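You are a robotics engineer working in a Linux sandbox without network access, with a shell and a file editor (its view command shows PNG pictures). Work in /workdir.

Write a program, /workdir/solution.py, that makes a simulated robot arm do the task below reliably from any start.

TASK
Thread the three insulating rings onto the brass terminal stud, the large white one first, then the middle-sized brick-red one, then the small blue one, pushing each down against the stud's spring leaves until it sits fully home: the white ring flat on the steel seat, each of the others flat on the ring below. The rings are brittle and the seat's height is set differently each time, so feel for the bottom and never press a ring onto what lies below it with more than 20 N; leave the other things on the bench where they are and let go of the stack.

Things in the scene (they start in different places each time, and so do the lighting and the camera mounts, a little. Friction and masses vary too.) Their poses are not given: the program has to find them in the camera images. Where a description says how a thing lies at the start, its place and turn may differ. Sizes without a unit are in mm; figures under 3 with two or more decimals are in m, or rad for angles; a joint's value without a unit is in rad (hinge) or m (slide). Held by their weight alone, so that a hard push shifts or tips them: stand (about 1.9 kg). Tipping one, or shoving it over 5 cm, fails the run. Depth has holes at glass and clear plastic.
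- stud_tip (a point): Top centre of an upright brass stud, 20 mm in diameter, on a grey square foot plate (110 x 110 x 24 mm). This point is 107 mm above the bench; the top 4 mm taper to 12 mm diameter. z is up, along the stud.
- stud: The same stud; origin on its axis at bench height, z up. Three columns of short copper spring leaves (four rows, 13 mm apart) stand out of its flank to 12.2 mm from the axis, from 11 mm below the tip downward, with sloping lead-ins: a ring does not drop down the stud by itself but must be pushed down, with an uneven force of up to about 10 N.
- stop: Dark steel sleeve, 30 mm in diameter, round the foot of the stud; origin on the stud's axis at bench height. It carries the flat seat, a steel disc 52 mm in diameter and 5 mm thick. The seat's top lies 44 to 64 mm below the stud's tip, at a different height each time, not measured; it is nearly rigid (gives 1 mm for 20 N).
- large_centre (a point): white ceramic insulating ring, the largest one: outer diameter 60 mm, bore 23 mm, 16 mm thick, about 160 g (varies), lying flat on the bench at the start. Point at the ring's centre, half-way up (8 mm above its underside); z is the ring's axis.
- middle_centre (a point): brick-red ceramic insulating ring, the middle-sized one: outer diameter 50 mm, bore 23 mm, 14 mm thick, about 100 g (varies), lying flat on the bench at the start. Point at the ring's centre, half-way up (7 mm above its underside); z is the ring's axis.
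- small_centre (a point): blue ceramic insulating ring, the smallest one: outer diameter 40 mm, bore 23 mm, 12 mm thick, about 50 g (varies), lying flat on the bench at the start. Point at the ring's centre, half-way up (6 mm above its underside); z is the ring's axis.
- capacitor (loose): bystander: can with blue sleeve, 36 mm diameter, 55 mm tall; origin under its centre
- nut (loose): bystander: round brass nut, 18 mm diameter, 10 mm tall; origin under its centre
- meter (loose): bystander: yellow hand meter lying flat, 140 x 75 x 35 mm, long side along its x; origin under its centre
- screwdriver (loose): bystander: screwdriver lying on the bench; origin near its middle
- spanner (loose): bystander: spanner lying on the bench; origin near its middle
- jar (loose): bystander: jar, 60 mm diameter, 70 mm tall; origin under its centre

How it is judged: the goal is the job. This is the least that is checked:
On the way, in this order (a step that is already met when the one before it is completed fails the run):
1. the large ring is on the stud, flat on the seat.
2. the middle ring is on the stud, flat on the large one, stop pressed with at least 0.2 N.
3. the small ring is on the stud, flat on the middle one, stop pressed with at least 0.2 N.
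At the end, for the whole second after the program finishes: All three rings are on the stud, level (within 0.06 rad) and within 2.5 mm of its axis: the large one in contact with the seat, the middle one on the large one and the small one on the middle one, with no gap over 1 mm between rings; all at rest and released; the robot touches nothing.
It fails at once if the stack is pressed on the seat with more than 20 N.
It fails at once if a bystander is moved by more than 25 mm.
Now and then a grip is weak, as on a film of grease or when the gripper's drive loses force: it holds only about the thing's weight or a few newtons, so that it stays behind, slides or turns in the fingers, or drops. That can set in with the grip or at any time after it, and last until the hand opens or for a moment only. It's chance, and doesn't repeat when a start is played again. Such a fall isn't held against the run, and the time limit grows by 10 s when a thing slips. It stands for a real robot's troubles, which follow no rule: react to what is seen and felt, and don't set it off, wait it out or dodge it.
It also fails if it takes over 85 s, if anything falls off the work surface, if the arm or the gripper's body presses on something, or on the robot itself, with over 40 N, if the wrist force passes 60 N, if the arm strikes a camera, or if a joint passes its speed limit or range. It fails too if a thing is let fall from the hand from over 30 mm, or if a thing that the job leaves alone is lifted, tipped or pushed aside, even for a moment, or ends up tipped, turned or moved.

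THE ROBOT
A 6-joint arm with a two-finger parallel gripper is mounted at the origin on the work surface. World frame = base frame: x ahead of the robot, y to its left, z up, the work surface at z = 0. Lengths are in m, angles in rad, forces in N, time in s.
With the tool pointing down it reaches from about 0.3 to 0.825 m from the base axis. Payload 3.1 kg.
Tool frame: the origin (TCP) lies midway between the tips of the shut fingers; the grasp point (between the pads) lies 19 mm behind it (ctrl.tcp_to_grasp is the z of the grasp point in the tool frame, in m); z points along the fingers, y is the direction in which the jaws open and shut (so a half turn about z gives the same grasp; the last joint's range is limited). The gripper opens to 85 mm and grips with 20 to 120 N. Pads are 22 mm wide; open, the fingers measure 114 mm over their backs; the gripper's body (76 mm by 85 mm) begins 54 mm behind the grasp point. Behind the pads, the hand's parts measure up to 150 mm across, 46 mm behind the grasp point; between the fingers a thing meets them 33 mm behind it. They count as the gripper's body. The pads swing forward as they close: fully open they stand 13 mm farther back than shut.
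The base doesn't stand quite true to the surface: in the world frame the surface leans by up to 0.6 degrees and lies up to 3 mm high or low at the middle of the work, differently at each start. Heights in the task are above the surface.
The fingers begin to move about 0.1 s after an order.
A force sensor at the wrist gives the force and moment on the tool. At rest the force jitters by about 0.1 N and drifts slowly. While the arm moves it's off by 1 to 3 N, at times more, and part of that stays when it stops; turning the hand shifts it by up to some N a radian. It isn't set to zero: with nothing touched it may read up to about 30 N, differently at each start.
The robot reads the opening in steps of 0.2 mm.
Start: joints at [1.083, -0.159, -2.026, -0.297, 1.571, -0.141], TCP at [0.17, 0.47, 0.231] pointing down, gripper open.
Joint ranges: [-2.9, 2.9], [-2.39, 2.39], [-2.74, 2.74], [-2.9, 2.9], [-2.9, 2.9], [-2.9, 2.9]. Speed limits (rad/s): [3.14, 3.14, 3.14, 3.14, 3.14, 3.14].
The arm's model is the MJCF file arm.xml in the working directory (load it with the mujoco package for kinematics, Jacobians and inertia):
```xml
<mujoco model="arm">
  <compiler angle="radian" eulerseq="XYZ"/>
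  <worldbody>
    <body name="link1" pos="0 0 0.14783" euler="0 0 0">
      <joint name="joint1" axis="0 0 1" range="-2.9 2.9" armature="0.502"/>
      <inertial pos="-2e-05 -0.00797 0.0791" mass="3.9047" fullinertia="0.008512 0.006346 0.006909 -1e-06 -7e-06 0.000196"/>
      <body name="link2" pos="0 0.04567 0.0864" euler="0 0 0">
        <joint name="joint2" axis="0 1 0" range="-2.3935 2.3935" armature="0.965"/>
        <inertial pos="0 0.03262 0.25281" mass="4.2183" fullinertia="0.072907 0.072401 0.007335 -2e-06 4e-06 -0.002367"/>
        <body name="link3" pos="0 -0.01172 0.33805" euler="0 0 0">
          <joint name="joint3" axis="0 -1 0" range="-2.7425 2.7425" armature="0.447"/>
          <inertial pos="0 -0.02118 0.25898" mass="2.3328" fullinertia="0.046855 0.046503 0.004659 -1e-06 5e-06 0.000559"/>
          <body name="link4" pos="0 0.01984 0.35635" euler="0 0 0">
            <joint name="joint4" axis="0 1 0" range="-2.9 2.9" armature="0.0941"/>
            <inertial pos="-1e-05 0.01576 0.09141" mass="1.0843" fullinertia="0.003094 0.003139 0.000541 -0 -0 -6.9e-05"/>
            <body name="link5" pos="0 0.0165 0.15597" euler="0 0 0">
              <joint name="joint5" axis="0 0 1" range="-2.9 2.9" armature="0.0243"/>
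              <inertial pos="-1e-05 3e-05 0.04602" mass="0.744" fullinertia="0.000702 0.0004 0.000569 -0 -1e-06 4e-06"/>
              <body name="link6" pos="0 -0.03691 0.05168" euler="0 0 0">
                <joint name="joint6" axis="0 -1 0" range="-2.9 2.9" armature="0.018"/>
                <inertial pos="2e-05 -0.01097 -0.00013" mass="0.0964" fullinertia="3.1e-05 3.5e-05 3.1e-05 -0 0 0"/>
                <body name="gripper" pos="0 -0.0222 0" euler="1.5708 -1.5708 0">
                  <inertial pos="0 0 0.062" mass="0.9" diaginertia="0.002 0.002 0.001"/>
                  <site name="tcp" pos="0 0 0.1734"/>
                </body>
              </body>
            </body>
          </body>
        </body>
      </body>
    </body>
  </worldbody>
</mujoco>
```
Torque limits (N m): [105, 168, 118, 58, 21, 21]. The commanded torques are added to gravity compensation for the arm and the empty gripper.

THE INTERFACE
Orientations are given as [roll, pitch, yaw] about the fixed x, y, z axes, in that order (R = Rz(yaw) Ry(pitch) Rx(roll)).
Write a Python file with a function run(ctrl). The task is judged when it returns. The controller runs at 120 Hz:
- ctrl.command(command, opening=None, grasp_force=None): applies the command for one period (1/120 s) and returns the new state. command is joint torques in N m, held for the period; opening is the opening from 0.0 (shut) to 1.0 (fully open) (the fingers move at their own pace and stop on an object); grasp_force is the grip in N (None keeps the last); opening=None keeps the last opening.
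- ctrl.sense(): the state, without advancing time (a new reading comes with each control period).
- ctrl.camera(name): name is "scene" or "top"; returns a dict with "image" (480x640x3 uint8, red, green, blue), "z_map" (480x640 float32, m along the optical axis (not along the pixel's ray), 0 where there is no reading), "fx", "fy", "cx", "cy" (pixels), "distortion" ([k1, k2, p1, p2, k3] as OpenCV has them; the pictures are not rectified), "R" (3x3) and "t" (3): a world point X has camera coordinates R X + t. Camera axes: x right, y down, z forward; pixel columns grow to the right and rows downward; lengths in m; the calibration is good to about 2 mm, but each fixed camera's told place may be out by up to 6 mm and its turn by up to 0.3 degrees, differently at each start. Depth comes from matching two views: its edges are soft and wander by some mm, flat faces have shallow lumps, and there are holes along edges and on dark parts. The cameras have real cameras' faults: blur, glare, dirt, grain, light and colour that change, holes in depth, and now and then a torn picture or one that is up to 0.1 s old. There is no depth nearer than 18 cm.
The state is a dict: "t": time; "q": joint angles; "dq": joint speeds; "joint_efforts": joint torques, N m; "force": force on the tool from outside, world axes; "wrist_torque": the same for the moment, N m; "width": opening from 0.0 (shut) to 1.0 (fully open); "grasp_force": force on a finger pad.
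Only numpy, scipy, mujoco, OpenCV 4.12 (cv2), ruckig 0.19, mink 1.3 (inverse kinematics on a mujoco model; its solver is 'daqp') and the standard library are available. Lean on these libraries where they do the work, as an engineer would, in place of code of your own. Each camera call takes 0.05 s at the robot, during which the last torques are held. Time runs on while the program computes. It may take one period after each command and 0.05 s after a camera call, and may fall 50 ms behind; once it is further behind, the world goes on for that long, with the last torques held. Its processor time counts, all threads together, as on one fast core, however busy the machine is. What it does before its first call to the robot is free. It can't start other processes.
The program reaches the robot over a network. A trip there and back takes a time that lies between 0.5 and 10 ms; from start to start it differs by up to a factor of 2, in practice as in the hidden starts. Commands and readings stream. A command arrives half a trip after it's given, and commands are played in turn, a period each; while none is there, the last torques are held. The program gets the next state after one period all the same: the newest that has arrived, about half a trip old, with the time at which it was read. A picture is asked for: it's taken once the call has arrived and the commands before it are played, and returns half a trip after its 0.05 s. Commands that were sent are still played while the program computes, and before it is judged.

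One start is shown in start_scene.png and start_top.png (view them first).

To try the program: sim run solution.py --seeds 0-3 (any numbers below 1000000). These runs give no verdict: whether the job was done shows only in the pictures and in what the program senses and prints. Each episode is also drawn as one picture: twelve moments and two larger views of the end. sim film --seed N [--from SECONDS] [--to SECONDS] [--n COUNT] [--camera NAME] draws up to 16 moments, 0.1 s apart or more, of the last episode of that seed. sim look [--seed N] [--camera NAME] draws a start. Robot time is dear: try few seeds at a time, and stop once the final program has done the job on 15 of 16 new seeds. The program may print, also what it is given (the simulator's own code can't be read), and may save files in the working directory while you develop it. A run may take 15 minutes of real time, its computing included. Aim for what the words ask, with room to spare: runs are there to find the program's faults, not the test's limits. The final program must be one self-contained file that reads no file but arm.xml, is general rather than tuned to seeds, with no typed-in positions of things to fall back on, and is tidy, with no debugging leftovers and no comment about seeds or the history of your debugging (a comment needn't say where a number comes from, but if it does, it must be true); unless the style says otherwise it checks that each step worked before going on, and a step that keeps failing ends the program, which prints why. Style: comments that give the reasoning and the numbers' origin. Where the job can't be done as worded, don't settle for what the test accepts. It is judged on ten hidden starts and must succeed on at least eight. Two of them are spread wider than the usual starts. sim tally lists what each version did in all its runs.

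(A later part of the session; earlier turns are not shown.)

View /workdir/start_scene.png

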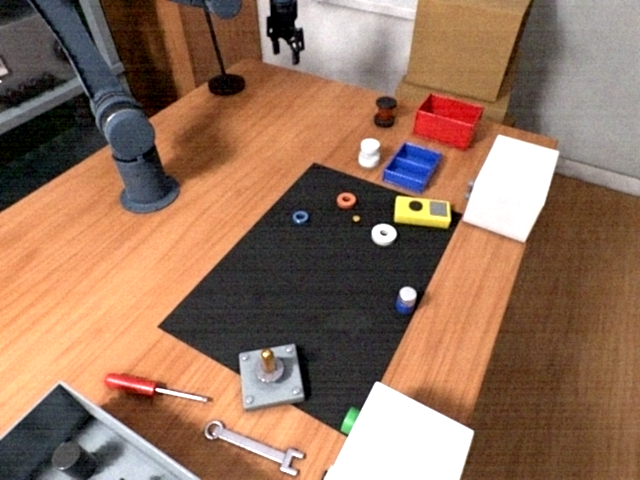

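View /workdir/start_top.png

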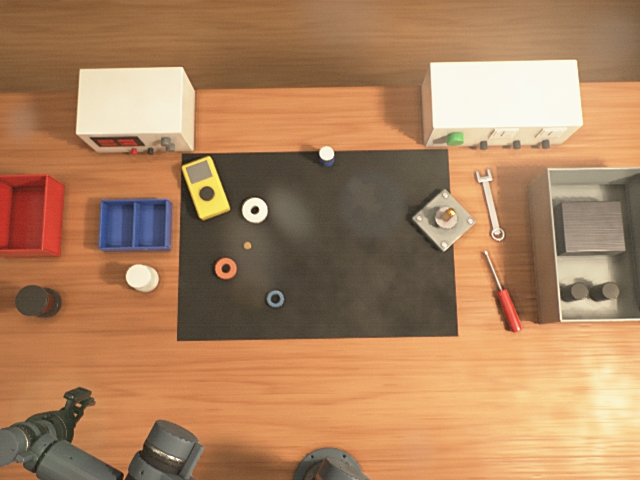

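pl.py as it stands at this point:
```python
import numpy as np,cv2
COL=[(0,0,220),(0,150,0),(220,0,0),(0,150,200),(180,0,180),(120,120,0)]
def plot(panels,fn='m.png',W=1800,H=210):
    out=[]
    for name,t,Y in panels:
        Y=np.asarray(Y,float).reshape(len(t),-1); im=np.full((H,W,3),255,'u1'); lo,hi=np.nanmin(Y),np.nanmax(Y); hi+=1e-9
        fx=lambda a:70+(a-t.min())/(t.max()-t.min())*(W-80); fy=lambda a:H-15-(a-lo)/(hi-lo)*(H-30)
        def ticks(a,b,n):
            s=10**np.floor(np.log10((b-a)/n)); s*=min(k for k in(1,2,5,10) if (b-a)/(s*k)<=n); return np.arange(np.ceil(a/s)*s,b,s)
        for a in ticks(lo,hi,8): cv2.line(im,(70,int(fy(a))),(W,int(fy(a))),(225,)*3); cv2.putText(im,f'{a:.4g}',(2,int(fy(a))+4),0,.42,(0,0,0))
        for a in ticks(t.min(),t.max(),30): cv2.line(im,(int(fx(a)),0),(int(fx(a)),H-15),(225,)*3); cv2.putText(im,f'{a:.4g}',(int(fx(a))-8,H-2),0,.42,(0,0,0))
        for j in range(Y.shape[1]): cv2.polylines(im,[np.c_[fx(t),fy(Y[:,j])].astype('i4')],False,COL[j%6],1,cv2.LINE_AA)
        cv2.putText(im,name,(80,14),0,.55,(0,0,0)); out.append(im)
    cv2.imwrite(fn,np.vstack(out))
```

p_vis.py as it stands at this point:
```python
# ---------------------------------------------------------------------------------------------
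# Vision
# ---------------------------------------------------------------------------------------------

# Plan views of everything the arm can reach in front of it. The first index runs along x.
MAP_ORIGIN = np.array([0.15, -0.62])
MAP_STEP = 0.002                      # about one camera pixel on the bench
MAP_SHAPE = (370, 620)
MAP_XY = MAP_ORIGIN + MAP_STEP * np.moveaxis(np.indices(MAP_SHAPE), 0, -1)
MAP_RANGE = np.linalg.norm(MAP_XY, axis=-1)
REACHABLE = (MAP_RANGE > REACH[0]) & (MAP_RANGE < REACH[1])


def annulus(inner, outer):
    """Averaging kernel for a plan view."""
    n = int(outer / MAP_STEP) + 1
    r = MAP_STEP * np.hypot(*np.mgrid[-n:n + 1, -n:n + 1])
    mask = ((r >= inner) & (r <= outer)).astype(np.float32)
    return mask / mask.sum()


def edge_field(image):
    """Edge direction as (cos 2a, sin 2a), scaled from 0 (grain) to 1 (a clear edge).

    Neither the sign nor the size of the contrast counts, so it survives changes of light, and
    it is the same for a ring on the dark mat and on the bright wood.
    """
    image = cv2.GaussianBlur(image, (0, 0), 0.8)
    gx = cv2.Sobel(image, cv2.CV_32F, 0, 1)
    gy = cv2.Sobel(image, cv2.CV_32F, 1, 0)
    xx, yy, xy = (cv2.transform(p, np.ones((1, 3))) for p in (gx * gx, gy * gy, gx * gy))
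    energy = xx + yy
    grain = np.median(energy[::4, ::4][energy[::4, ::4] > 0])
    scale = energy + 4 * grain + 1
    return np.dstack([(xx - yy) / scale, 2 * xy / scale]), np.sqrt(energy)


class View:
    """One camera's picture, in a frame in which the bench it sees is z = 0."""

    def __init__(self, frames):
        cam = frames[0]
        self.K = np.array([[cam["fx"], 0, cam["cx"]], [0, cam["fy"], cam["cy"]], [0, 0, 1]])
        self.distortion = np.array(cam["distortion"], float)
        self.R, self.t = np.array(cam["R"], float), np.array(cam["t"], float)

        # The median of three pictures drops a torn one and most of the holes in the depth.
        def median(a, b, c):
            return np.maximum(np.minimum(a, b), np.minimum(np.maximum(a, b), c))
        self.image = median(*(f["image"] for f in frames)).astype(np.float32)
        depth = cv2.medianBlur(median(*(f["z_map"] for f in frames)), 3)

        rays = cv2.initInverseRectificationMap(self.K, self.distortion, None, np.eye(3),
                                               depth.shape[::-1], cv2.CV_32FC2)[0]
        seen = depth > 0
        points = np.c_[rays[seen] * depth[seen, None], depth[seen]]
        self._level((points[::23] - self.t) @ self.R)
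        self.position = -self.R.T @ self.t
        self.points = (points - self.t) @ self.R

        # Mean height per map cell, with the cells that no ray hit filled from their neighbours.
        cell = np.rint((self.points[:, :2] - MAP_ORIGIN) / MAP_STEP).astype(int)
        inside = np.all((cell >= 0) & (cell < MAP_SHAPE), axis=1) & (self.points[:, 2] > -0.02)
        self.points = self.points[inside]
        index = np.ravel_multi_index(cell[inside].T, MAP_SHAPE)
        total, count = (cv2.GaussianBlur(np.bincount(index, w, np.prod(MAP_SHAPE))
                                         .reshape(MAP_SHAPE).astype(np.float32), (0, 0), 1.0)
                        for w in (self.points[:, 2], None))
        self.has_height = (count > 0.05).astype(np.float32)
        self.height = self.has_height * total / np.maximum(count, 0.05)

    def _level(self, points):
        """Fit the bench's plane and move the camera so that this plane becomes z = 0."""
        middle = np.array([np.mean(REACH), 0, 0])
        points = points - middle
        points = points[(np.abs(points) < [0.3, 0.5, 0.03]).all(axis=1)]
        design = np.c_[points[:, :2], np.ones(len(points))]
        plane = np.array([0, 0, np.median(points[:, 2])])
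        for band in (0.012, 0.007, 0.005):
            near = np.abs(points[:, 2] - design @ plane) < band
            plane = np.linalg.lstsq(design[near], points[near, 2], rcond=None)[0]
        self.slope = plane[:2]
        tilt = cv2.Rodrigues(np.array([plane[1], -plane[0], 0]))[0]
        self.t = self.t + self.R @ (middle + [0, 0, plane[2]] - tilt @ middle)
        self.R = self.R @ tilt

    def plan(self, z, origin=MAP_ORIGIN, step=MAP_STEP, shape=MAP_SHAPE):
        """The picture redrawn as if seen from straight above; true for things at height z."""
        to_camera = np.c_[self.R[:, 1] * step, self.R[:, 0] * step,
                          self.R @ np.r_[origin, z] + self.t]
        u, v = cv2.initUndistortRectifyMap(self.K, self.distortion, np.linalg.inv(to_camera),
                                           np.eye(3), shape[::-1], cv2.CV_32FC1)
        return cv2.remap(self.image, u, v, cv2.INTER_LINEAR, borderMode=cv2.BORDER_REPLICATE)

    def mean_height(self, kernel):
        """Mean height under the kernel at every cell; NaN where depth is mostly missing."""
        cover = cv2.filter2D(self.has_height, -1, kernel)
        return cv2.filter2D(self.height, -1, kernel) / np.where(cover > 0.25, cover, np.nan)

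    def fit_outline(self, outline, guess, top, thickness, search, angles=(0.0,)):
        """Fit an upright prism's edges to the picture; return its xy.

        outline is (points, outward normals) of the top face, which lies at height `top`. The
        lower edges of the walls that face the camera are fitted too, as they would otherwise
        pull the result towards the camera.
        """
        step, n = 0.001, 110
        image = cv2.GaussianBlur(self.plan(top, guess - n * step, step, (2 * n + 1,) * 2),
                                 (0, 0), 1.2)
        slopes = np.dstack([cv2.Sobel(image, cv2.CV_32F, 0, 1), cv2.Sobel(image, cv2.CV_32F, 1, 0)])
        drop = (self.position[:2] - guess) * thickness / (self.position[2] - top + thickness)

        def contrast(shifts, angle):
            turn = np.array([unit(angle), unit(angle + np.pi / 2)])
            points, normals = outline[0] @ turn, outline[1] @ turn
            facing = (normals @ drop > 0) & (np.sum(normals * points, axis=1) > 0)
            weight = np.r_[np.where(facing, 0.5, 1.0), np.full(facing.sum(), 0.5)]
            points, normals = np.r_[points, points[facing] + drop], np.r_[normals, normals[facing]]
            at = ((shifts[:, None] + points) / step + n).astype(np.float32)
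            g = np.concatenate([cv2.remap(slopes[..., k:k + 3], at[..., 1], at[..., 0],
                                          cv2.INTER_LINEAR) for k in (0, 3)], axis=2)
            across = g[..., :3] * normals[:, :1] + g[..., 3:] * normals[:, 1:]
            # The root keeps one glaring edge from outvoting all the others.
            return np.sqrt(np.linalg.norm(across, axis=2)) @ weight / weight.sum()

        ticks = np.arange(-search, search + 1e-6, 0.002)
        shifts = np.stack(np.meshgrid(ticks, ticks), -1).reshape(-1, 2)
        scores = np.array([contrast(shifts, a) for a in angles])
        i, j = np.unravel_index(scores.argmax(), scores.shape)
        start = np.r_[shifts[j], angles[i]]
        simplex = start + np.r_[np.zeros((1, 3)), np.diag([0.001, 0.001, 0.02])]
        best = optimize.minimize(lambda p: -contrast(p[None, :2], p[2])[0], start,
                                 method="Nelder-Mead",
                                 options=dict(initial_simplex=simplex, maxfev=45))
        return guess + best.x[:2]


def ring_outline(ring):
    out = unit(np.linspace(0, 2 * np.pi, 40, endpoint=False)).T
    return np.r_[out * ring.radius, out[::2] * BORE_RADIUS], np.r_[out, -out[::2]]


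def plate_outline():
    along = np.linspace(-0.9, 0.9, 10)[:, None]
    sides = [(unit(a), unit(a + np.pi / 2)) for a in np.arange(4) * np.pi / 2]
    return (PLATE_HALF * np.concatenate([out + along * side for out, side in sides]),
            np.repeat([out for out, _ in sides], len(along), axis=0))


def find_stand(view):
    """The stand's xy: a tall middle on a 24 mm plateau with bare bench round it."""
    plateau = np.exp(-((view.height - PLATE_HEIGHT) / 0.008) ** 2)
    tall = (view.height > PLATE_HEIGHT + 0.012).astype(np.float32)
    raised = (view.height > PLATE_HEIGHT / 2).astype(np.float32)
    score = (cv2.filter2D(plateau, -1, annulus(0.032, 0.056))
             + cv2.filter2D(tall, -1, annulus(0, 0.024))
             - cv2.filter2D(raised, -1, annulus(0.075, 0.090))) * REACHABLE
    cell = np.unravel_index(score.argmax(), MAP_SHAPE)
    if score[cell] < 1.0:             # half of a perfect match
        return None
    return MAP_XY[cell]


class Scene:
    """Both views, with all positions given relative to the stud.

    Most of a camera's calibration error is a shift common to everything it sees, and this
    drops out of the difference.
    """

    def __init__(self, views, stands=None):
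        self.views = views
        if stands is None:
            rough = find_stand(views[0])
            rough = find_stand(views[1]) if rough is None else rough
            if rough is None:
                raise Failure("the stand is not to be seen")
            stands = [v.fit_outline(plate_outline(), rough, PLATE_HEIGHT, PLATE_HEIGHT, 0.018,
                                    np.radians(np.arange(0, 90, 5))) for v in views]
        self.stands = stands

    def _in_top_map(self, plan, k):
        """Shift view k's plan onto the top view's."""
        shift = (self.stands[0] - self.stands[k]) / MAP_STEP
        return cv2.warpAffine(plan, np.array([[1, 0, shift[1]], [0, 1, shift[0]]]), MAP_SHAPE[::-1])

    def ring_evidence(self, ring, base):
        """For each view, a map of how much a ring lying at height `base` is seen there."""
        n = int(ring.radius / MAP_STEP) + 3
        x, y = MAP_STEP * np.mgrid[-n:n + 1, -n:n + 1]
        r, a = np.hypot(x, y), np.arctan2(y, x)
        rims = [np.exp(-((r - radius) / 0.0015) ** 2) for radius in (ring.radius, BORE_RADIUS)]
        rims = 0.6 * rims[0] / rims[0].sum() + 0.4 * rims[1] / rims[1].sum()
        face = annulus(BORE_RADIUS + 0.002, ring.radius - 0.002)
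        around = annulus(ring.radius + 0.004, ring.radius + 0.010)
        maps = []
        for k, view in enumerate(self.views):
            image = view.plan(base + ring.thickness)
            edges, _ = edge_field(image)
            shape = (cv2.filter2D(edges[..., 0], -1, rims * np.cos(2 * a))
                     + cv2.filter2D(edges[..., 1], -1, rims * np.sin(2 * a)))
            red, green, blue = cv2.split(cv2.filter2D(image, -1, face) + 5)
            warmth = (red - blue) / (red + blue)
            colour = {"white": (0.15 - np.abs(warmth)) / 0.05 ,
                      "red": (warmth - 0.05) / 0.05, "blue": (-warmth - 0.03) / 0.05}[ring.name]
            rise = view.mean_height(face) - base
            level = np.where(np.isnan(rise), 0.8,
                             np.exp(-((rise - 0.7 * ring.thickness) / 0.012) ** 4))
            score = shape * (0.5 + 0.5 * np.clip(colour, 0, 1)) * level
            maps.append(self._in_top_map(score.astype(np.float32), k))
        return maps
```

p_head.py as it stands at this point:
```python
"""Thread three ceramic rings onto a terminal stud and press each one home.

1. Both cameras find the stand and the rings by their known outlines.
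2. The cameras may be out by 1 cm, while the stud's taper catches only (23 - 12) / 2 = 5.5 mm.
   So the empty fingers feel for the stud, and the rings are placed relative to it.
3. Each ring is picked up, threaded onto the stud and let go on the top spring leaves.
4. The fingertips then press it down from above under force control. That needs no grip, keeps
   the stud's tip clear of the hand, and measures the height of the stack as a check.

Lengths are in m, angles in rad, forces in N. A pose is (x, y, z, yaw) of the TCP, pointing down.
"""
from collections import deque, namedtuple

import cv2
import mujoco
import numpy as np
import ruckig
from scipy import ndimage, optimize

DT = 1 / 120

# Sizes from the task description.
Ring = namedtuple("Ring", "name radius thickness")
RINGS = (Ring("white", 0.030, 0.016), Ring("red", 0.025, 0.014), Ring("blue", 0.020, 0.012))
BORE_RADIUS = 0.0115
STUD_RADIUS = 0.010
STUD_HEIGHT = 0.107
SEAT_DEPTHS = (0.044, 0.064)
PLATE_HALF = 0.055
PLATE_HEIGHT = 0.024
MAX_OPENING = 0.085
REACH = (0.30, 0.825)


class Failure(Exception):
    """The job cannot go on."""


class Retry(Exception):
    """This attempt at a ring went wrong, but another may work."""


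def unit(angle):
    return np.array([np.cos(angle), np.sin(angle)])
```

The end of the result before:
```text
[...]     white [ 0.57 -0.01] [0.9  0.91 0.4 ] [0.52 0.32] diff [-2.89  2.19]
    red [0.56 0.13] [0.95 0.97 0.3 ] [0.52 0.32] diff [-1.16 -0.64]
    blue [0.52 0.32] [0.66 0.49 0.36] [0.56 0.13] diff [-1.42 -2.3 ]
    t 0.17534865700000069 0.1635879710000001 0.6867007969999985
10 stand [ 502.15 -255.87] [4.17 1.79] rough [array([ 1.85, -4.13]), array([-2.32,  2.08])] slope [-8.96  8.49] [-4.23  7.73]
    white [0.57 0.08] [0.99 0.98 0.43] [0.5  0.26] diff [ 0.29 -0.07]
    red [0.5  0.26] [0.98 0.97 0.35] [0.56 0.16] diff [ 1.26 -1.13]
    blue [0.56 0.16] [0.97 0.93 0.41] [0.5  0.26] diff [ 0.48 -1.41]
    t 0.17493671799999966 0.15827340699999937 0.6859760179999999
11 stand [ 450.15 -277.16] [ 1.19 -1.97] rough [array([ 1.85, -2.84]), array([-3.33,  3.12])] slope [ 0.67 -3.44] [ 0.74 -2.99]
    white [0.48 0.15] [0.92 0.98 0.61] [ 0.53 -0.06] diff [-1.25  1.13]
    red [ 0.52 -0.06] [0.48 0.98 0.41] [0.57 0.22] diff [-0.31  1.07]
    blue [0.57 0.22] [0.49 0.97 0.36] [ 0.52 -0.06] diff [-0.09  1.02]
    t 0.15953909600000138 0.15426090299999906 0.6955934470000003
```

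```bash
cd /workdir; python - <<'E'
s=open('p_vis.py').read()
s=s[:s.index('class Scene:')]
s=s.replace("    return np.dstack([(xx - yy) / scale, 2 * xy / scale]), np.sqrt(energy)","    return (xx - yy) / scale, 2 * xy / scale")
s+='''def locate_stand(views):
    """The stud's axis according to each view."""
    rough = [find_stand(view) for view in views]
    found = [xy for xy in rough if xy is not None]
    if not found:
        raise Failure("the stand is not to be seen")
    stands = []
    for view, own in zip(views, rough):
        # Two cameras that are each out by up to 13 mm cannot differ by much more than 30 mm.
        agrees = own is not None and np.linalg.norm(own - found[0]) < 0.035
        stands.append(view.fit_outline(plate_outline(), own if agrees else found[0], PLATE_HEIGHT,
                                       PLATE_HEIGHT, 0.010 if agrees else 0.024,
                                       np.radians(np.arange(0, 90, 5))))
    return stands


class Scene:
    """The top and the oblique view together. Positions are given relative to the stud.

    Most of a camera's calibration error is a shift common to all it sees, which drops out of
    that difference.
    """

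    def __init__(self, views, stands):
        self.views, self.stands = views, stands
        self.slope = np.mean([view.slope for view in views], axis=0)
        top, oblique = views
        self.height = np.where(top.has_height > 0, top.height, self._on_top_map(oblique.height, 1))
        # The nut and the spanner are too low for the depth, but differ from the bench in colour.
        image = top.plan(0.005).astype(np.uint8)
        self.marked = cv2.absdiff(cv2.blur(image, (3, 3)), cv2.medianBlur(image, 31)).max(2) > 35

    def _on_top_map(self, plan, k):
        """Shift a plan from view k so that it lines up with the top view's."""
        shift = (self.stands[0] - self.stands[k]) / MAP_STEP
        return cv2.warpAffine(plan, np.c_[np.eye(2), shift[::-1]], MAP_SHAPE[::-1])

    def _ring_evidence(self, k, ring, base):
        """Map, 0 to 1, of how clearly view k shows this ring lying flat at height `base`."""
        view = self.views[k]
        n = int(ring.radius / MAP_STEP) + 3
        x, y = MAP_STEP * np.mgrid[-n:n + 1, -n:n + 1]
        r, a = np.hypot(x, y), np.arctan2(y, x)
        rim, bore = (np.exp(-((r - edge) / 0.0015) ** 2) for edge in (ring.radius, BORE_RADIUS))
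        circles = 0.6 * rim / rim.sum() + 0.4 * bore / bore.sum()
        image = view.plan(base + ring.thickness)
        cos2, sin2 = edge_field(image)
        shape = (cv2.filter2D(cos2, -1, circles * np.cos(2 * a))
                 + cv2.filter2D(sin2, -1, circles * np.sin(2 * a)))

        # Glare bleaches the colours, so the wrong colour only halves the score.
        face = annulus(BORE_RADIUS + 0.002, ring.radius - 0.002)
        red, blue = (cv2.filter2D(image[..., c], -1, face) + 5 for c in (0, 2))
        warmth = (red - blue) / (red + blue)
        low, high = ring.warmth
        colour = np.clip(np.minimum(warmth - low, high - warmth) / 0.05, 0, 1)

        # The height rules out the jar's lid, the capacitor and the seat. Soft edges in the depth
        # make a ring look about 0.7 times as thick as it is.
        rise = view.mean_height(face) - base - 0.7 * ring.thickness
        level = np.where(np.isnan(rise), 0.8, np.exp(-(rise / 0.012) ** 4))
        score = (shape * (1 + colour) / 2 * level).astype(np.float32)
        return cv2.dilate(self._on_top_map(score, k), np.ones((3, 3), np.uint8))

    def find_ring(self, ring, base=0.0):
        """Return (score, xy) of the best match for the ring, lying flat at height `base`."""
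        maps = np.array([self._ring_evidence(k, ring, base) for k in range(2)])
        # One clear view is enough, as the other may be blinded or hidden.
        score = (maps.mean(axis=0) + maps.max(axis=0)) / 2 * REACHABLE
        cell = np.unravel_index(score.argmax(), MAP_SHAPE)
        rough = MAP_XY[cell] - self.stands[0]
        fits = [view.fit_outline(ring_outline(ring), rough + stand, base + ring.thickness,
                                 ring.thickness, 0.006) - stand
                for view, stand in zip(self.views, self.stands)]
        # The top view counts double: it sees little of the walls, and errors in height hardly
        # shift what it sees.
        weights = np.array([2, 1]) * np.maximum(maps[:, cell[0], cell[1]], 0.01) ** 3
        return score[cell], np.average(fits, axis=0, weights=weights)

    def crowding(self, ring, xy, base, opening, yaws):
        """For each yaw, a cost for how near the open hand comes to the ring's neighbours."""
        offset = MAP_XY - self.stands[0] - xy
        distance = np.linalg.norm(offset, axis=-1)
        height = self.height - base
        solid = height > 0.009        # the bench itself has lumps of some mm in the depth
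        near = (solid | self.marked) & (distance > ring.radius + 0.007) & (distance < 0.12)
        offset, height = offset[near], height[near]
        weight = np.where(solid[near], 1.0, 0.3)
        # Half sizes of the hand at the obstacle's height: fingers below, knuckles and body above.
        half_x = np.interp(height, [0.02, 0.06], [0.013, 0.040])
        half_y = np.interp(height, [0.01, 0.05], [opening / 2 + 0.015, 0.075])
        out_x = np.abs(offset @ unit(yaws)) - half_x[:, None]
        out_y = np.abs(offset @ unit(yaws + np.pi / 2)) - half_y[:, None]
        gap = np.hypot(np.maximum(out_x, 0), np.maximum(out_y, 0))
        return weight @ np.exp(-gap / 0.005)


'''
open('p_vis.py','w').write(s)
s=open('p_head.py').read()
s=s.replace('''# Sizes from the task description.
Ring = namedtuple("Ring", "name radius thickness")
RINGS = (Ring("white", 0.030, 0.016), Ring("red", 0.025, 0.014), Ring("blue", 0.020, 0.012))
''','''# Sizes are from the task description. Warmth is the range of (red - blue) / (red + blue).
Ring = namedtuple("Ring", "name radius thickness warmth")
RINGS = (Ring("white", 0.030, 0.016, (-0.15, 0.15)),
         Ring("red", 0.025, 0.014, (0.05, 1.0)),
         Ring("blue", 0.020, 0.012, (-1.0, -0.03)))
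''').replace("from scipy import ndimage, optimize","from scipy import optimize")
open('p_head.py','w').write(s)
E
cat > p_arm.py <<'E'
# ---------------------------------------------------------------------------------------------
# Motion
# ---------------------------------------------------------------------------------------------

# Measured on this arm: joint friction while sliding (N m) and its rise with speed (N m s/rad).
FRICTION = np.array([4.0, 8.3, 8.15, 2.8, 0.9, 0.9])
VISCOSITY = np.array([0.8, 1.0, 1.0, 0.7, 0.25, 0.25])
DOWN = np.array([0.0, 0.0, -1.0])


def finger_setback(opening):
    """How far the fingertips stand behind the TCP: an arc, 0 when shut and 13 mm when open."""
    def reach(width):
        return np.sqrt(0.057 ** 2 - (width / 2 - 0.005) ** 2)
    return 0.013 * (reach(0) - reach(opening)) / (reach(0) - reach(MAX_OPENING))


class Arm:
    """Torque control of the TCP's pose, and the moves built on it.

    The joints have much friction, a few mrad of play, and springs that ring at about 8 Hz.
    q is read at the link and dq at the motor, with the play and the spring between them.
    """

    def __init__(self, ctrl):
        self.ctrl = ctrl
        self.model = mujoco.MjModel.from_xml_path("arm.xml")
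        self.data = mujoco.MjData(self.model)
        self.rotor = self.model.dof_armature.copy()
        self.state = ctrl.sense()
        self.position, axes, _ = self._kinematics(self.state["q"])
        self.pose = np.r_[self.position, np.arctan2(axes[1, 0], axes[0, 0])]
        self.q_ref = self._solve(self._solve(self.state["q"]))
        self.dq_ref = np.zeros(6)
        self.q_motor = np.array(self.state["q"])
        self.dq_link = np.zeros(6)
        self.stuck = np.zeros(6, int)
        self.opening = MAX_OPENING
        self.readings = deque([np.array(self.state["force"])], maxlen=18)
        self.zero = self.readings[0]

    @property
    def width(self):
        return self.state["width"] * MAX_OPENING

    @property
    def fingertip_z(self):
        return self.position[2] + finger_setback(self.width)

    def force(self, samples=3):
        """Force on the tool since the last tare, averaged over the newest samples."""
        return np.mean(list(self.readings)[-samples:], axis=0) - self.zero

    def tare(self):
        """The sensor's zero shifts with every move, so it is taken anew before each contact."""
        self.zero = np.mean(self.readings, axis=0)

    def _kinematics(self, q):
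        self.data.qpos[:] = q
        mujoco.mj_kinematics(self.model, self.data)
        mujoco.mj_comPos(self.model, self.data)
        jacobian = np.zeros((6, 6))
        mujoco.mj_jacSite(self.model, self.data, jacobian[:3], jacobian[3:], 0)
        return self.data.site_xpos[0].copy(), self.data.site_xmat[0].reshape(3, 3).copy(), jacobian

    def _solve(self, q):
        """Joint angles for self.pose: two Newton steps from the nearby solution q."""
        c, s = unit(self.pose[3])
        wanted = np.array([[c, s, 0], [s, -c, 0], [0, 0, -1]])
        for _ in range(2):
            position, axes, jacobian = self._kinematics(q)
            turn = cv2.Rodrigues(wanted @ axes.T)[0].ravel()
            q = q + np.linalg.solve(jacobian, np.r_[self.pose[:3] - position, turn])
        return q

    def _bias_torque(self, dq):
        self.data.qvel[:] = dq
        mujoco.mj_forward(self.model, self.data)
        return self.data.qfrc_bias.copy()

    def step(self, in_contact=False):
        """Follow self.pose for one period. The gains were tuned on a model fitted to the arm."""
        q_ref = self._solve(self.q_ref)
        dq_ref = (q_ref - self.q_ref) / DT
        ddq_ref = np.clip((dq_ref - self.dq_ref) / DT, -20, 20)
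        self.q_ref, self.dq_ref = q_ref, dq_ref

        jacobian = self._kinematics(self.state["q"])[2]
        coriolis = self._bias_torque(dq_ref) - self._bias_torque(0)
        inertia = np.zeros((6, 6))
        mujoco.mj_fullM(self.model, self.data, inertia)

        # The state is about two periods behind the command. Damping acts on the momentum of
        # motor plus link, which the spring between them cannot change, so it does not ring.
        error = q_ref - 2.2 * DT * dq_ref - self.q_motor
        momentum = self.rotor * self.state["dq"] + (inertia - np.diag(self.rotor)) @ self.dq_link
        torque = (inertia @ (ddq_ref + 160 * error) + 480 * self.rotor * error + coriolis
                  + 27 * (inertia @ (dq_ref - 2.2 * DT * ddq_ref) - momentum) + VISCOSITY * dq_ref)

        # Cancel friction in the direction each joint should go; short knocks free a stuck one.
        wish = dq_ref + 4.5 * (error - np.clip(error, -0.0003, 0.0003))
        direction = np.clip(wish / 0.007, -1, 1)
        self.stuck = (self.stuck + 1) * ((np.abs(self.state["dq"]) < 0.003) & (np.abs(wish) > 0.007))
        torque += FRICTION * direction * (0.96 + 0.15 * (self.stuck % 3 == 1))

        # Carrying the contact force keeps the arm from winding up against a spring leaf and
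        # then leaping when it gives way.
        if in_contact:
            torque -= 0.9 * jacobian[:3].T @ np.clip(self.force(1), -15, 15)
        self._send(torque)

    def _send(self, torque):
        old, new = self.state, self.ctrl.command(torque, self.opening / MAX_OPENING, GRIP_FORCE)
        elapsed = new["t"] - old["t"]
        if elapsed > 0:
            # The motor's angle: its speed integrated, and drawn to the link's angle in 0.09 s.
            self.dq_link = (new["q"] - old["q"]) / elapsed
            self.q_motor += (new["dq"] + old["dq"]) / 2 * min(elapsed, 3 * DT)
            self.q_motor += (new["q"] - self.q_motor) * min(elapsed / 0.09, 1)
        self.state = new
        self.position = self._kinematics(new["q"])[0]
        self.readings.append(np.array(new["force"]))

    def wait(self, seconds):
        for _ in range(round(seconds / DT)):
            self.step()

    def rest(self):
        """Leave the arm to its friction, as the last torque is held while the program looks."""
        self._send(np.zeros(6))

    def set_opening(self, opening):
        """Move the fingers and wait until they stop."""
        self.opening = opening
        widths = deque(maxlen=8)
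        for k in range(150):
            self.step()
            widths.append(self.width)
            # They start 0.1 s after the order, so standing still before then means nothing.
            if abs(self.width - opening) < 0.001 or (k > 26 and np.ptp(widths) < 0.0003):
                break

    def move(self, xy=None, z=None, yaw=None, speed=0.5, limit=25.0, abort=None):
        """Go in a straight line. Brake and return False on a force over `limit` or on abort()."""
        goal = self.pose.copy()
        for part, value in ((slice(0, 2), xy), (2, z), (3, yaw)):
            if value is not None:
                goal[part] = value
        planner = ruckig.Ruckig(4, DT)
        plan, now = ruckig.InputParameter(4), ruckig.OutputParameter(4)
        plan.current_position, plan.target_position = list(self.pose), list(goal)
        plan.max_velocity = [speed] * 3 + [1.6]
        plan.max_acceleration = [1.2] * 3 + [6.0]
        plan.max_jerk = [6.0] * 3 + [40.0]
        plan.synchronization = ruckig.Synchronization.Phase
        start, clear = self.force(6), True
        while True:
            result = planner.update(plan, now)
            now.pass_to_input(plan)
            self.pose = np.array(now.new_position)
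            self.step()
            if result != ruckig.Result.Working:
                return clear
            pushed = np.linalg.norm(self.force(6)) > limit + np.linalg.norm(start)
            if clear and (pushed or (abort and abort())):
                clear = False
                plan.control_interface = ruckig.ControlInterface.Velocity
                plan.max_acceleration, plan.max_jerk = [3.0] * 3 + [8.0], [100.0] * 4

    def touch(self, direction, distance, speed=0.012):
        """Creep on until something is felt; return the TCP's position there, or None."""
        self.wait(0.15)
        self.tare()
        travelled, now = 0.0, 0.0
        while travelled < distance:
            now = min(now + 0.15 * DT, speed)
            travelled += now * DT
            self.pose[:3] += direction * now * DT
            self.step()
            # At this speed the sensor is off by about 1 N, with one-sample spikes from the play.
            felt = -(np.array(self.readings)[-3:] - self.zero) @ direction
            if felt.min() > 2.5:
                self.pose[:3] -= direction * ((self.pose[:3] - self.position) @ direction)
                return self.position.copy()
        return None

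    def push_down(self, lowest, force, speed):
        """Push down, yielding sideways, until the TCP is at `lowest` (False) or is held (True).

        The speed falls to zero as the force nears `force`, so the bottom is met gently.
        """
        velocity = np.zeros(3)
        heights, forces = deque(maxlen=30), deque(maxlen=30)
        for _ in range(round(10 / DT)):
            felt = self.force(2)
            side = self.force(6)[:2]
            wanted = np.r_[np.clip(0.0015 * (side - np.clip(side, -1.5, 1.5)), -0.008, 0.008),
                           np.clip(0.0015 * (felt[2] - force), -speed, 0.01)]
            velocity += np.clip(wanted - velocity, -0.001, [0.001, 0.001, 0.003])
            self.pose[:3] += velocity * DT
            self.step(in_contact=True)
            heights.append(self.position[2])
            forces.append(felt[2])
            if self.position[2] <= lowest:
                return False
            if len(heights) == 30 and np.ptp(heights) < 0.0002 and np.mean(forces) > force - 1.5:
                return True
        raise Retry("the push did not come to an end")


E
cat > p_job.py <<'E'
# ---------------------------------------------------------------------------------------------
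# The job
# ---------------------------------------------------------------------------------------------

GRIP_FORCE = 40.0
GRIP_LIFT = 0.003        # fingertips above the ring's underside, to clear the ring below
THREAD_DEPTH = 0.018     # underside below the tip at release: well onto the leaves (from 11 mm)
THREAD_FORCE = 9.0
PRESS_FORCE = 13.0       # above the leaves' 10 N; with the rings' 3 N, below the seat's 20 N
PRESS_OPENING = 0.030    # clears the leaves (24.4 mm) and still lands on the blue ring (40 mm)
RING_SEEN = 0.55         # rings score about 0.9, the best of the clutter about 0.4
ATTEMPTS = 4


class Job:
    def __init__(self, ctrl):
        self.ctrl = ctrl
        self.arm = Arm(ctrl)
        self.lookout = self.arm.pose.copy()      # the start pose hides nothing from the cameras
        self.stands = None
        self.stack_top = None

    def run(self):
        self.look(RINGS)
        for ring in RINGS:
            if ring not in self.places:
                raise Failure(f"the {ring.name} ring is not to be seen")
        self.feel_for_stud()
        for k, ring in enumerate(RINGS):
            for attempt in range(ATTEMPTS):
                try:
                    if attempt:
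                        self.look_again(RINGS[k:])
                    self.pick(ring)
                    self.thread(ring)
                    self.press(ring)
                    break
                except Retry as why:
                    print(f"{ring.name} ring: {why}")
            else:
                raise Failure(f"the {ring.name} ring failed {ATTEMPTS} times")
        self.arm.wait(0.2)

    def look(self, rings):
        self.arm.rest()
        views = [View([self.ctrl.camera(name) for _ in range(3)]) for name in ("top", "scene")]
        if self.stands is None:
            self.stands = locate_stand(views)
        self.scene = Scene(views, self.stands)
        self.places = {}
        for ring in rings:
            score, xy = self.scene.find_ring(ring)
            if score > RING_SEEN:
                self.places[ring] = xy, 0.0
        self.arm.rest()

    def look_again(self, rings):
        self.arm.move(z=self.travel_z)
        self.travel(self.lookout[:2], self.lookout[3], self.lookout[2])
        self.look(rings)

    def travel(self, xy, yaw, z=None, abort=None):
        if not self.arm.move(xy, self.travel_z if z is None else z, yaw, abort=abort):
            raise Retry("lost the ring or met something on the way")

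    def feel_for_stud(self):
        """Measure the stud's tip with the fingers: its height, then its place along two axes."""
        arm = self.arm
        centre = np.mean(self.stands, axis=0)
        bearing = np.arctan2(centre[1], centre[0])
        # The bench may be 3 mm high and lean by 0.6 degrees, which adds 3 mm more.
        self.travel_z = STUD_HEIGHT + 0.040
        arm.opening = 0.0
        self.travel(centre, bearing)
        arm.move(z=STUD_HEIGHT + 0.009, limit=8)
        tip = arm.touch(DOWN, 0.020)
        if tip is None:
            raise Failure("the stud's tip is not where the cameras show it")
        self.tip_z = tip[2]
        self.travel_z = self.tip_z + 0.040

        # Straddle the plain part of the stud, between the taper (4 mm) and the leaves (11 mm).
        opening = 0.048
        arm.move(z=self.tip_z + 0.003)
        arm.set_opening(opening)
        if not arm.move(z=self.tip_z - 0.009 - finger_setback(opening), speed=0.04, limit=6):
            raise Failure("the fingers do not fit round the stud")
        for yaw in (bearing, bearing - np.pi / 2):
            arm.move(centre, yaw=yaw)
            axis = np.r_[unit(yaw + np.pi / 2), 0]
            play = arm.width - 2 * STUD_RADIUS
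            first = arm.touch(axis, play)
            if first is not None:
                arm.move(first[:2] - axis[:2] * (play - 0.004), speed=0.1)
                second = arm.touch(-axis, 0.010)
            if first is None or second is None or abs((first - second) @ axis - play) > 0.003:
                raise Failure("what stands between the fingers does not feel like the stud")
            centre = centre + axis[:2] * (((first + second)[:2] / 2 - centre) @ axis[:2])
        self.stud, self.stud_yaw = centre, yaw
        arm.move(centre, speed=0.1)
        arm.move(z=self.travel_z)

    def pick(self, ring):
        arm = self.arm
        if ring not in self.places:
            raise Retry("it is not to be seen")
        offset, base = self.places[ring]
        xy = self.stud + offset
        opening = 2 * ring.radius + 0.016
        # Half a turn of the last joint covers every grasp; of the free ones take the nearest.
        yaws = np.arctan2(xy[1], xy[0]) - np.pi / 2 + np.radians(np.arange(-65, 115, 5))
        cost = self.scene.crowding(ring, offset, base, opening, yaws)
        yaw = yaws[np.argmin(cost + 0.3 * np.abs(yaws - self.stud_yaw))]
        arm.opening = opening
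        self.travel(xy, yaw)

        # The bench's height is felt, since the pads get only some 10 mm of the ring's side.
        bench = self.tip_z - STUD_HEIGHT + self.scene.slope @ offset + base
        setback = finger_setback(opening)
        if not (arm.move(z=bench + 0.025 - setback, limit=10)
                and arm.move(z=bench + 0.005 - setback, speed=0.05, limit=6)):
            raise Retry("the fingers met something on the way down")
        if arm.touch(DOWN, 0.012) is None:
            raise Retry("there is no bench beside it")
        bench = arm.fingertip_z
        arm.move(z=bench + GRIP_LIFT - finger_setback(2 * ring.radius))
        arm.set_opening(0.0)
        self.ring_below_tcp = arm.position[2] - bench
        if not self.holds(ring):
            arm.set_opening(opening)
            raise Retry("the fingers did not close on it")
        if not arm.move(z=self.travel_z, abort=lambda: not self.holds(ring)):
            raise Retry("it slipped out of the fingers")

    def holds(self, ring):
        return abs(self.arm.width - 2 * ring.radius) < 0.004

    def thread(self, ring):
        arm = self.arm
        self.travel(self.stud, self.stud_yaw, abort=lambda: not self.holds(ring))
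        level = self.tip_z + self.ring_below_tcp      # TCP height with the underside at the tip
        arm.move(z=level + 0.005, speed=0.1, limit=6)
        arm.wait(0.2)
        arm.tare()
        arm.push_down(level - THREAD_DEPTH, THREAD_FORCE, 0.012)
        if level - arm.position[2] < 0.008:
            raise Failure("miss")
        arm.set_opening(2 * ring.radius + 0.010)

    def press(self, ring):
        arm = self.arm
        setback = finger_setback(PRESS_OPENING)
        arm.move(z=self.tip_z + 0.008 - setback)
        arm.opening = PRESS_OPENING
        arm.move(self.stud)
        arm.set_opening(PRESS_OPENING)
        arm.wait(0.15)
        arm.tare()
        held = arm.push_down(self.tip_z - SEAT_DEPTHS[1] + 0.008, PRESS_FORCE, 0.012)
        top = arm.fingertip_z
        print(ring.name, held, (top - self.tip_z) * 1e3, arm.state["t"])
        arm.move(z=self.travel_z)


def run(ctrl):
    cv2.setNumThreads(1)
    try:
        Job(ctrl).run()
    except (Failure, Retry) as why:
        print(f"Stopped: {why}")
E
cat > p_dev.py <<'E'


import pickle, os, sys, time as _t
_run=run; LOG=[]; EV=[]; FR=[]
_send=Arm._send
def _s(self,tq):
    _send(self,tq); LOG.append(dict(self.state,tau=tq,pose=self.pose.copy(),p=self.position,F=self.force(1)))
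Arm._send=_s
def _wrap(cls,name):
    f=getattr(cls,name)
    def g(self,*a,**k):
        t0=LOG[-1]['t'] if LOG else 0; r='EXC'
        try:
            r=f(self,*a,**k); return r
        finally: EV.append((name,t0,LOG[-1]['t'] if LOG else 0,r))
    setattr(cls,name,g)
for n in ('touch','push_down'): _wrap(Arm,n)
for n in ('look','feel_for_stud','pick','thread','press'): _wrap(Job,n)
_wrap(Scene,'find_ring')
_vi=View.__init__
def _v(self,fr): FR.append(fr); _vi(self,fr)
View.__init__=_v
_ji=Job.__init__
def _j(self,c):
    global JOB; JOB=self; _ji(self,c)
Job.__init__=_j
def run(ctrl):
    try: _run(ctrl)
    finally:
        k=f"{_t.time():.3f}"
        pickle.dump(dict(log=LOG,ev=EV,fr=FR,job={a:b for a,b in JOB.__dict__.items() if a in('stud','tip_z','stands')}),open(f'logs/{k}.pkl','wb'))
        print('log',k,'stud err',np.round((JOB.stud-np.array(JOB.stands))*1e3,1).tolist() if hasattr(JOB,'stud') else None)
E
mkdir -p logs; cat > mk.sh <<'E'
cat p_head.py p_vis.py p_arm.py p_job.py > solution.py; cat solution.py p_dev.py > dev.py
E
cat > show.py <<'E'
import pickle,sys,glob;from pl import *
a=sys.argv[1:];fs=sorted(glob.glob('logs/*.pkl'));D=pickle.load(open(fs[int(a[0])] if len(a[0])<5 else f'logs/{a[0]}.pkl','rb'));L=D['log']
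G=lambda k:np.array([l[k] for l in L]);t=G('t');np.set_printoptions(precision=4,suppress=True)
if len(a)<2:
    for e in D['ev']: print(e[0],round(e[1],2),round(e[2],2),e[3])
m=(t>float(a[1]))&(t<float(a[2])) if len(a)>1 else t>=0
p=G('p');st=D['job'].get('stud',np.zeros(2))
plot([('xy-stud',t[m],1e3*(p[m,:2]-st)),('z-tip',t[m],1e3*(p[m,2]-D['job'].get('tip_z',0))),('err',t[m],np.clip(1e3*(p-G('pose')[:,:3])[m],-6,6)),('F',t[m],G('F')[m]),('T',t[m],G('wrist_torque')[m]),('tau',t[m],G('tau')[m,:4]),('w,grasp',t[m],np.c_[G('width')*85,G('grasp_force')][m])],H=230)
E
sh mk.sh; sim run dev.py --seeds 0; python show.py -1
```

View /workdir/m.png

```text
seed 0: ran (56.71 s, 1.09 s of it while the program computed)
  peaks (forces smoothed over 0.04 s; joint_speed as a share of its limit): {'wrist_N': 12.16, 'joint_speed': 0.52}
  printed:
    white True -32.45268622857829 27.475
    red True -18.333267585233752 41.0917
    blue True -6.327673288241728 54.3833
    log 1799218621.372 stud err [[-3.4, -1.8], [3.8, 1.3]]
seed 0 drawn, picture: /workdir/pics/film_17_0.png
1 run
find_ring 0.01 0.01 (np.float32(0.9467771), array([-0.1244,  0.1577]))
find_ring 0.01 0.01 (np.float32(0.95741796), array([-0.0179,  0.18  ]))
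find_ring 0.01 0.01 (np.float32(0.9578495), array([-0.2583,  0.4276]))
look 0 1.28 None
touch 3.62 4.58 [ 0.6368 -0.1183  0.109 ]
touch 5.83 7.47 [ 0.6388 -0.1051  0.0981]
touch 7.98 8.84 [ 0.6331 -0.1332  0.0972]
touch 10.24 11.62 [ 0.6503 -0.123   0.0988]
touch 12.12 12.59 [ 0.6238 -0.1177  0.0954]
feel_for_stud 1.28 13.67 None
touch 16.1 16.87 [ 0.5131  0.0382 -0.0068]
pick 13.67 18.44 None
push_down 20.23 22.32 False
thread 18.44 22.52 None
push_down 23.59 27.48 True
press 22.52 28.22 None
touch 30.69 31.56 [ 0.6201  0.0605 -0.0036]
pick 28.22 33.13 None
push_down 34.96 37.17 False
thread 33.13 37.38 None
push_down 38.38 41.09 True
press 37.38 41.78 None
touch 44.72 45.58 [0.3796 0.3085 0.0001]
pick 41.78 47.13 None
push_down 49.41 51.56 False
thread 47.13 51.77 None
push_down 52.69 54.38 True
press 51.77 55.02 None
```

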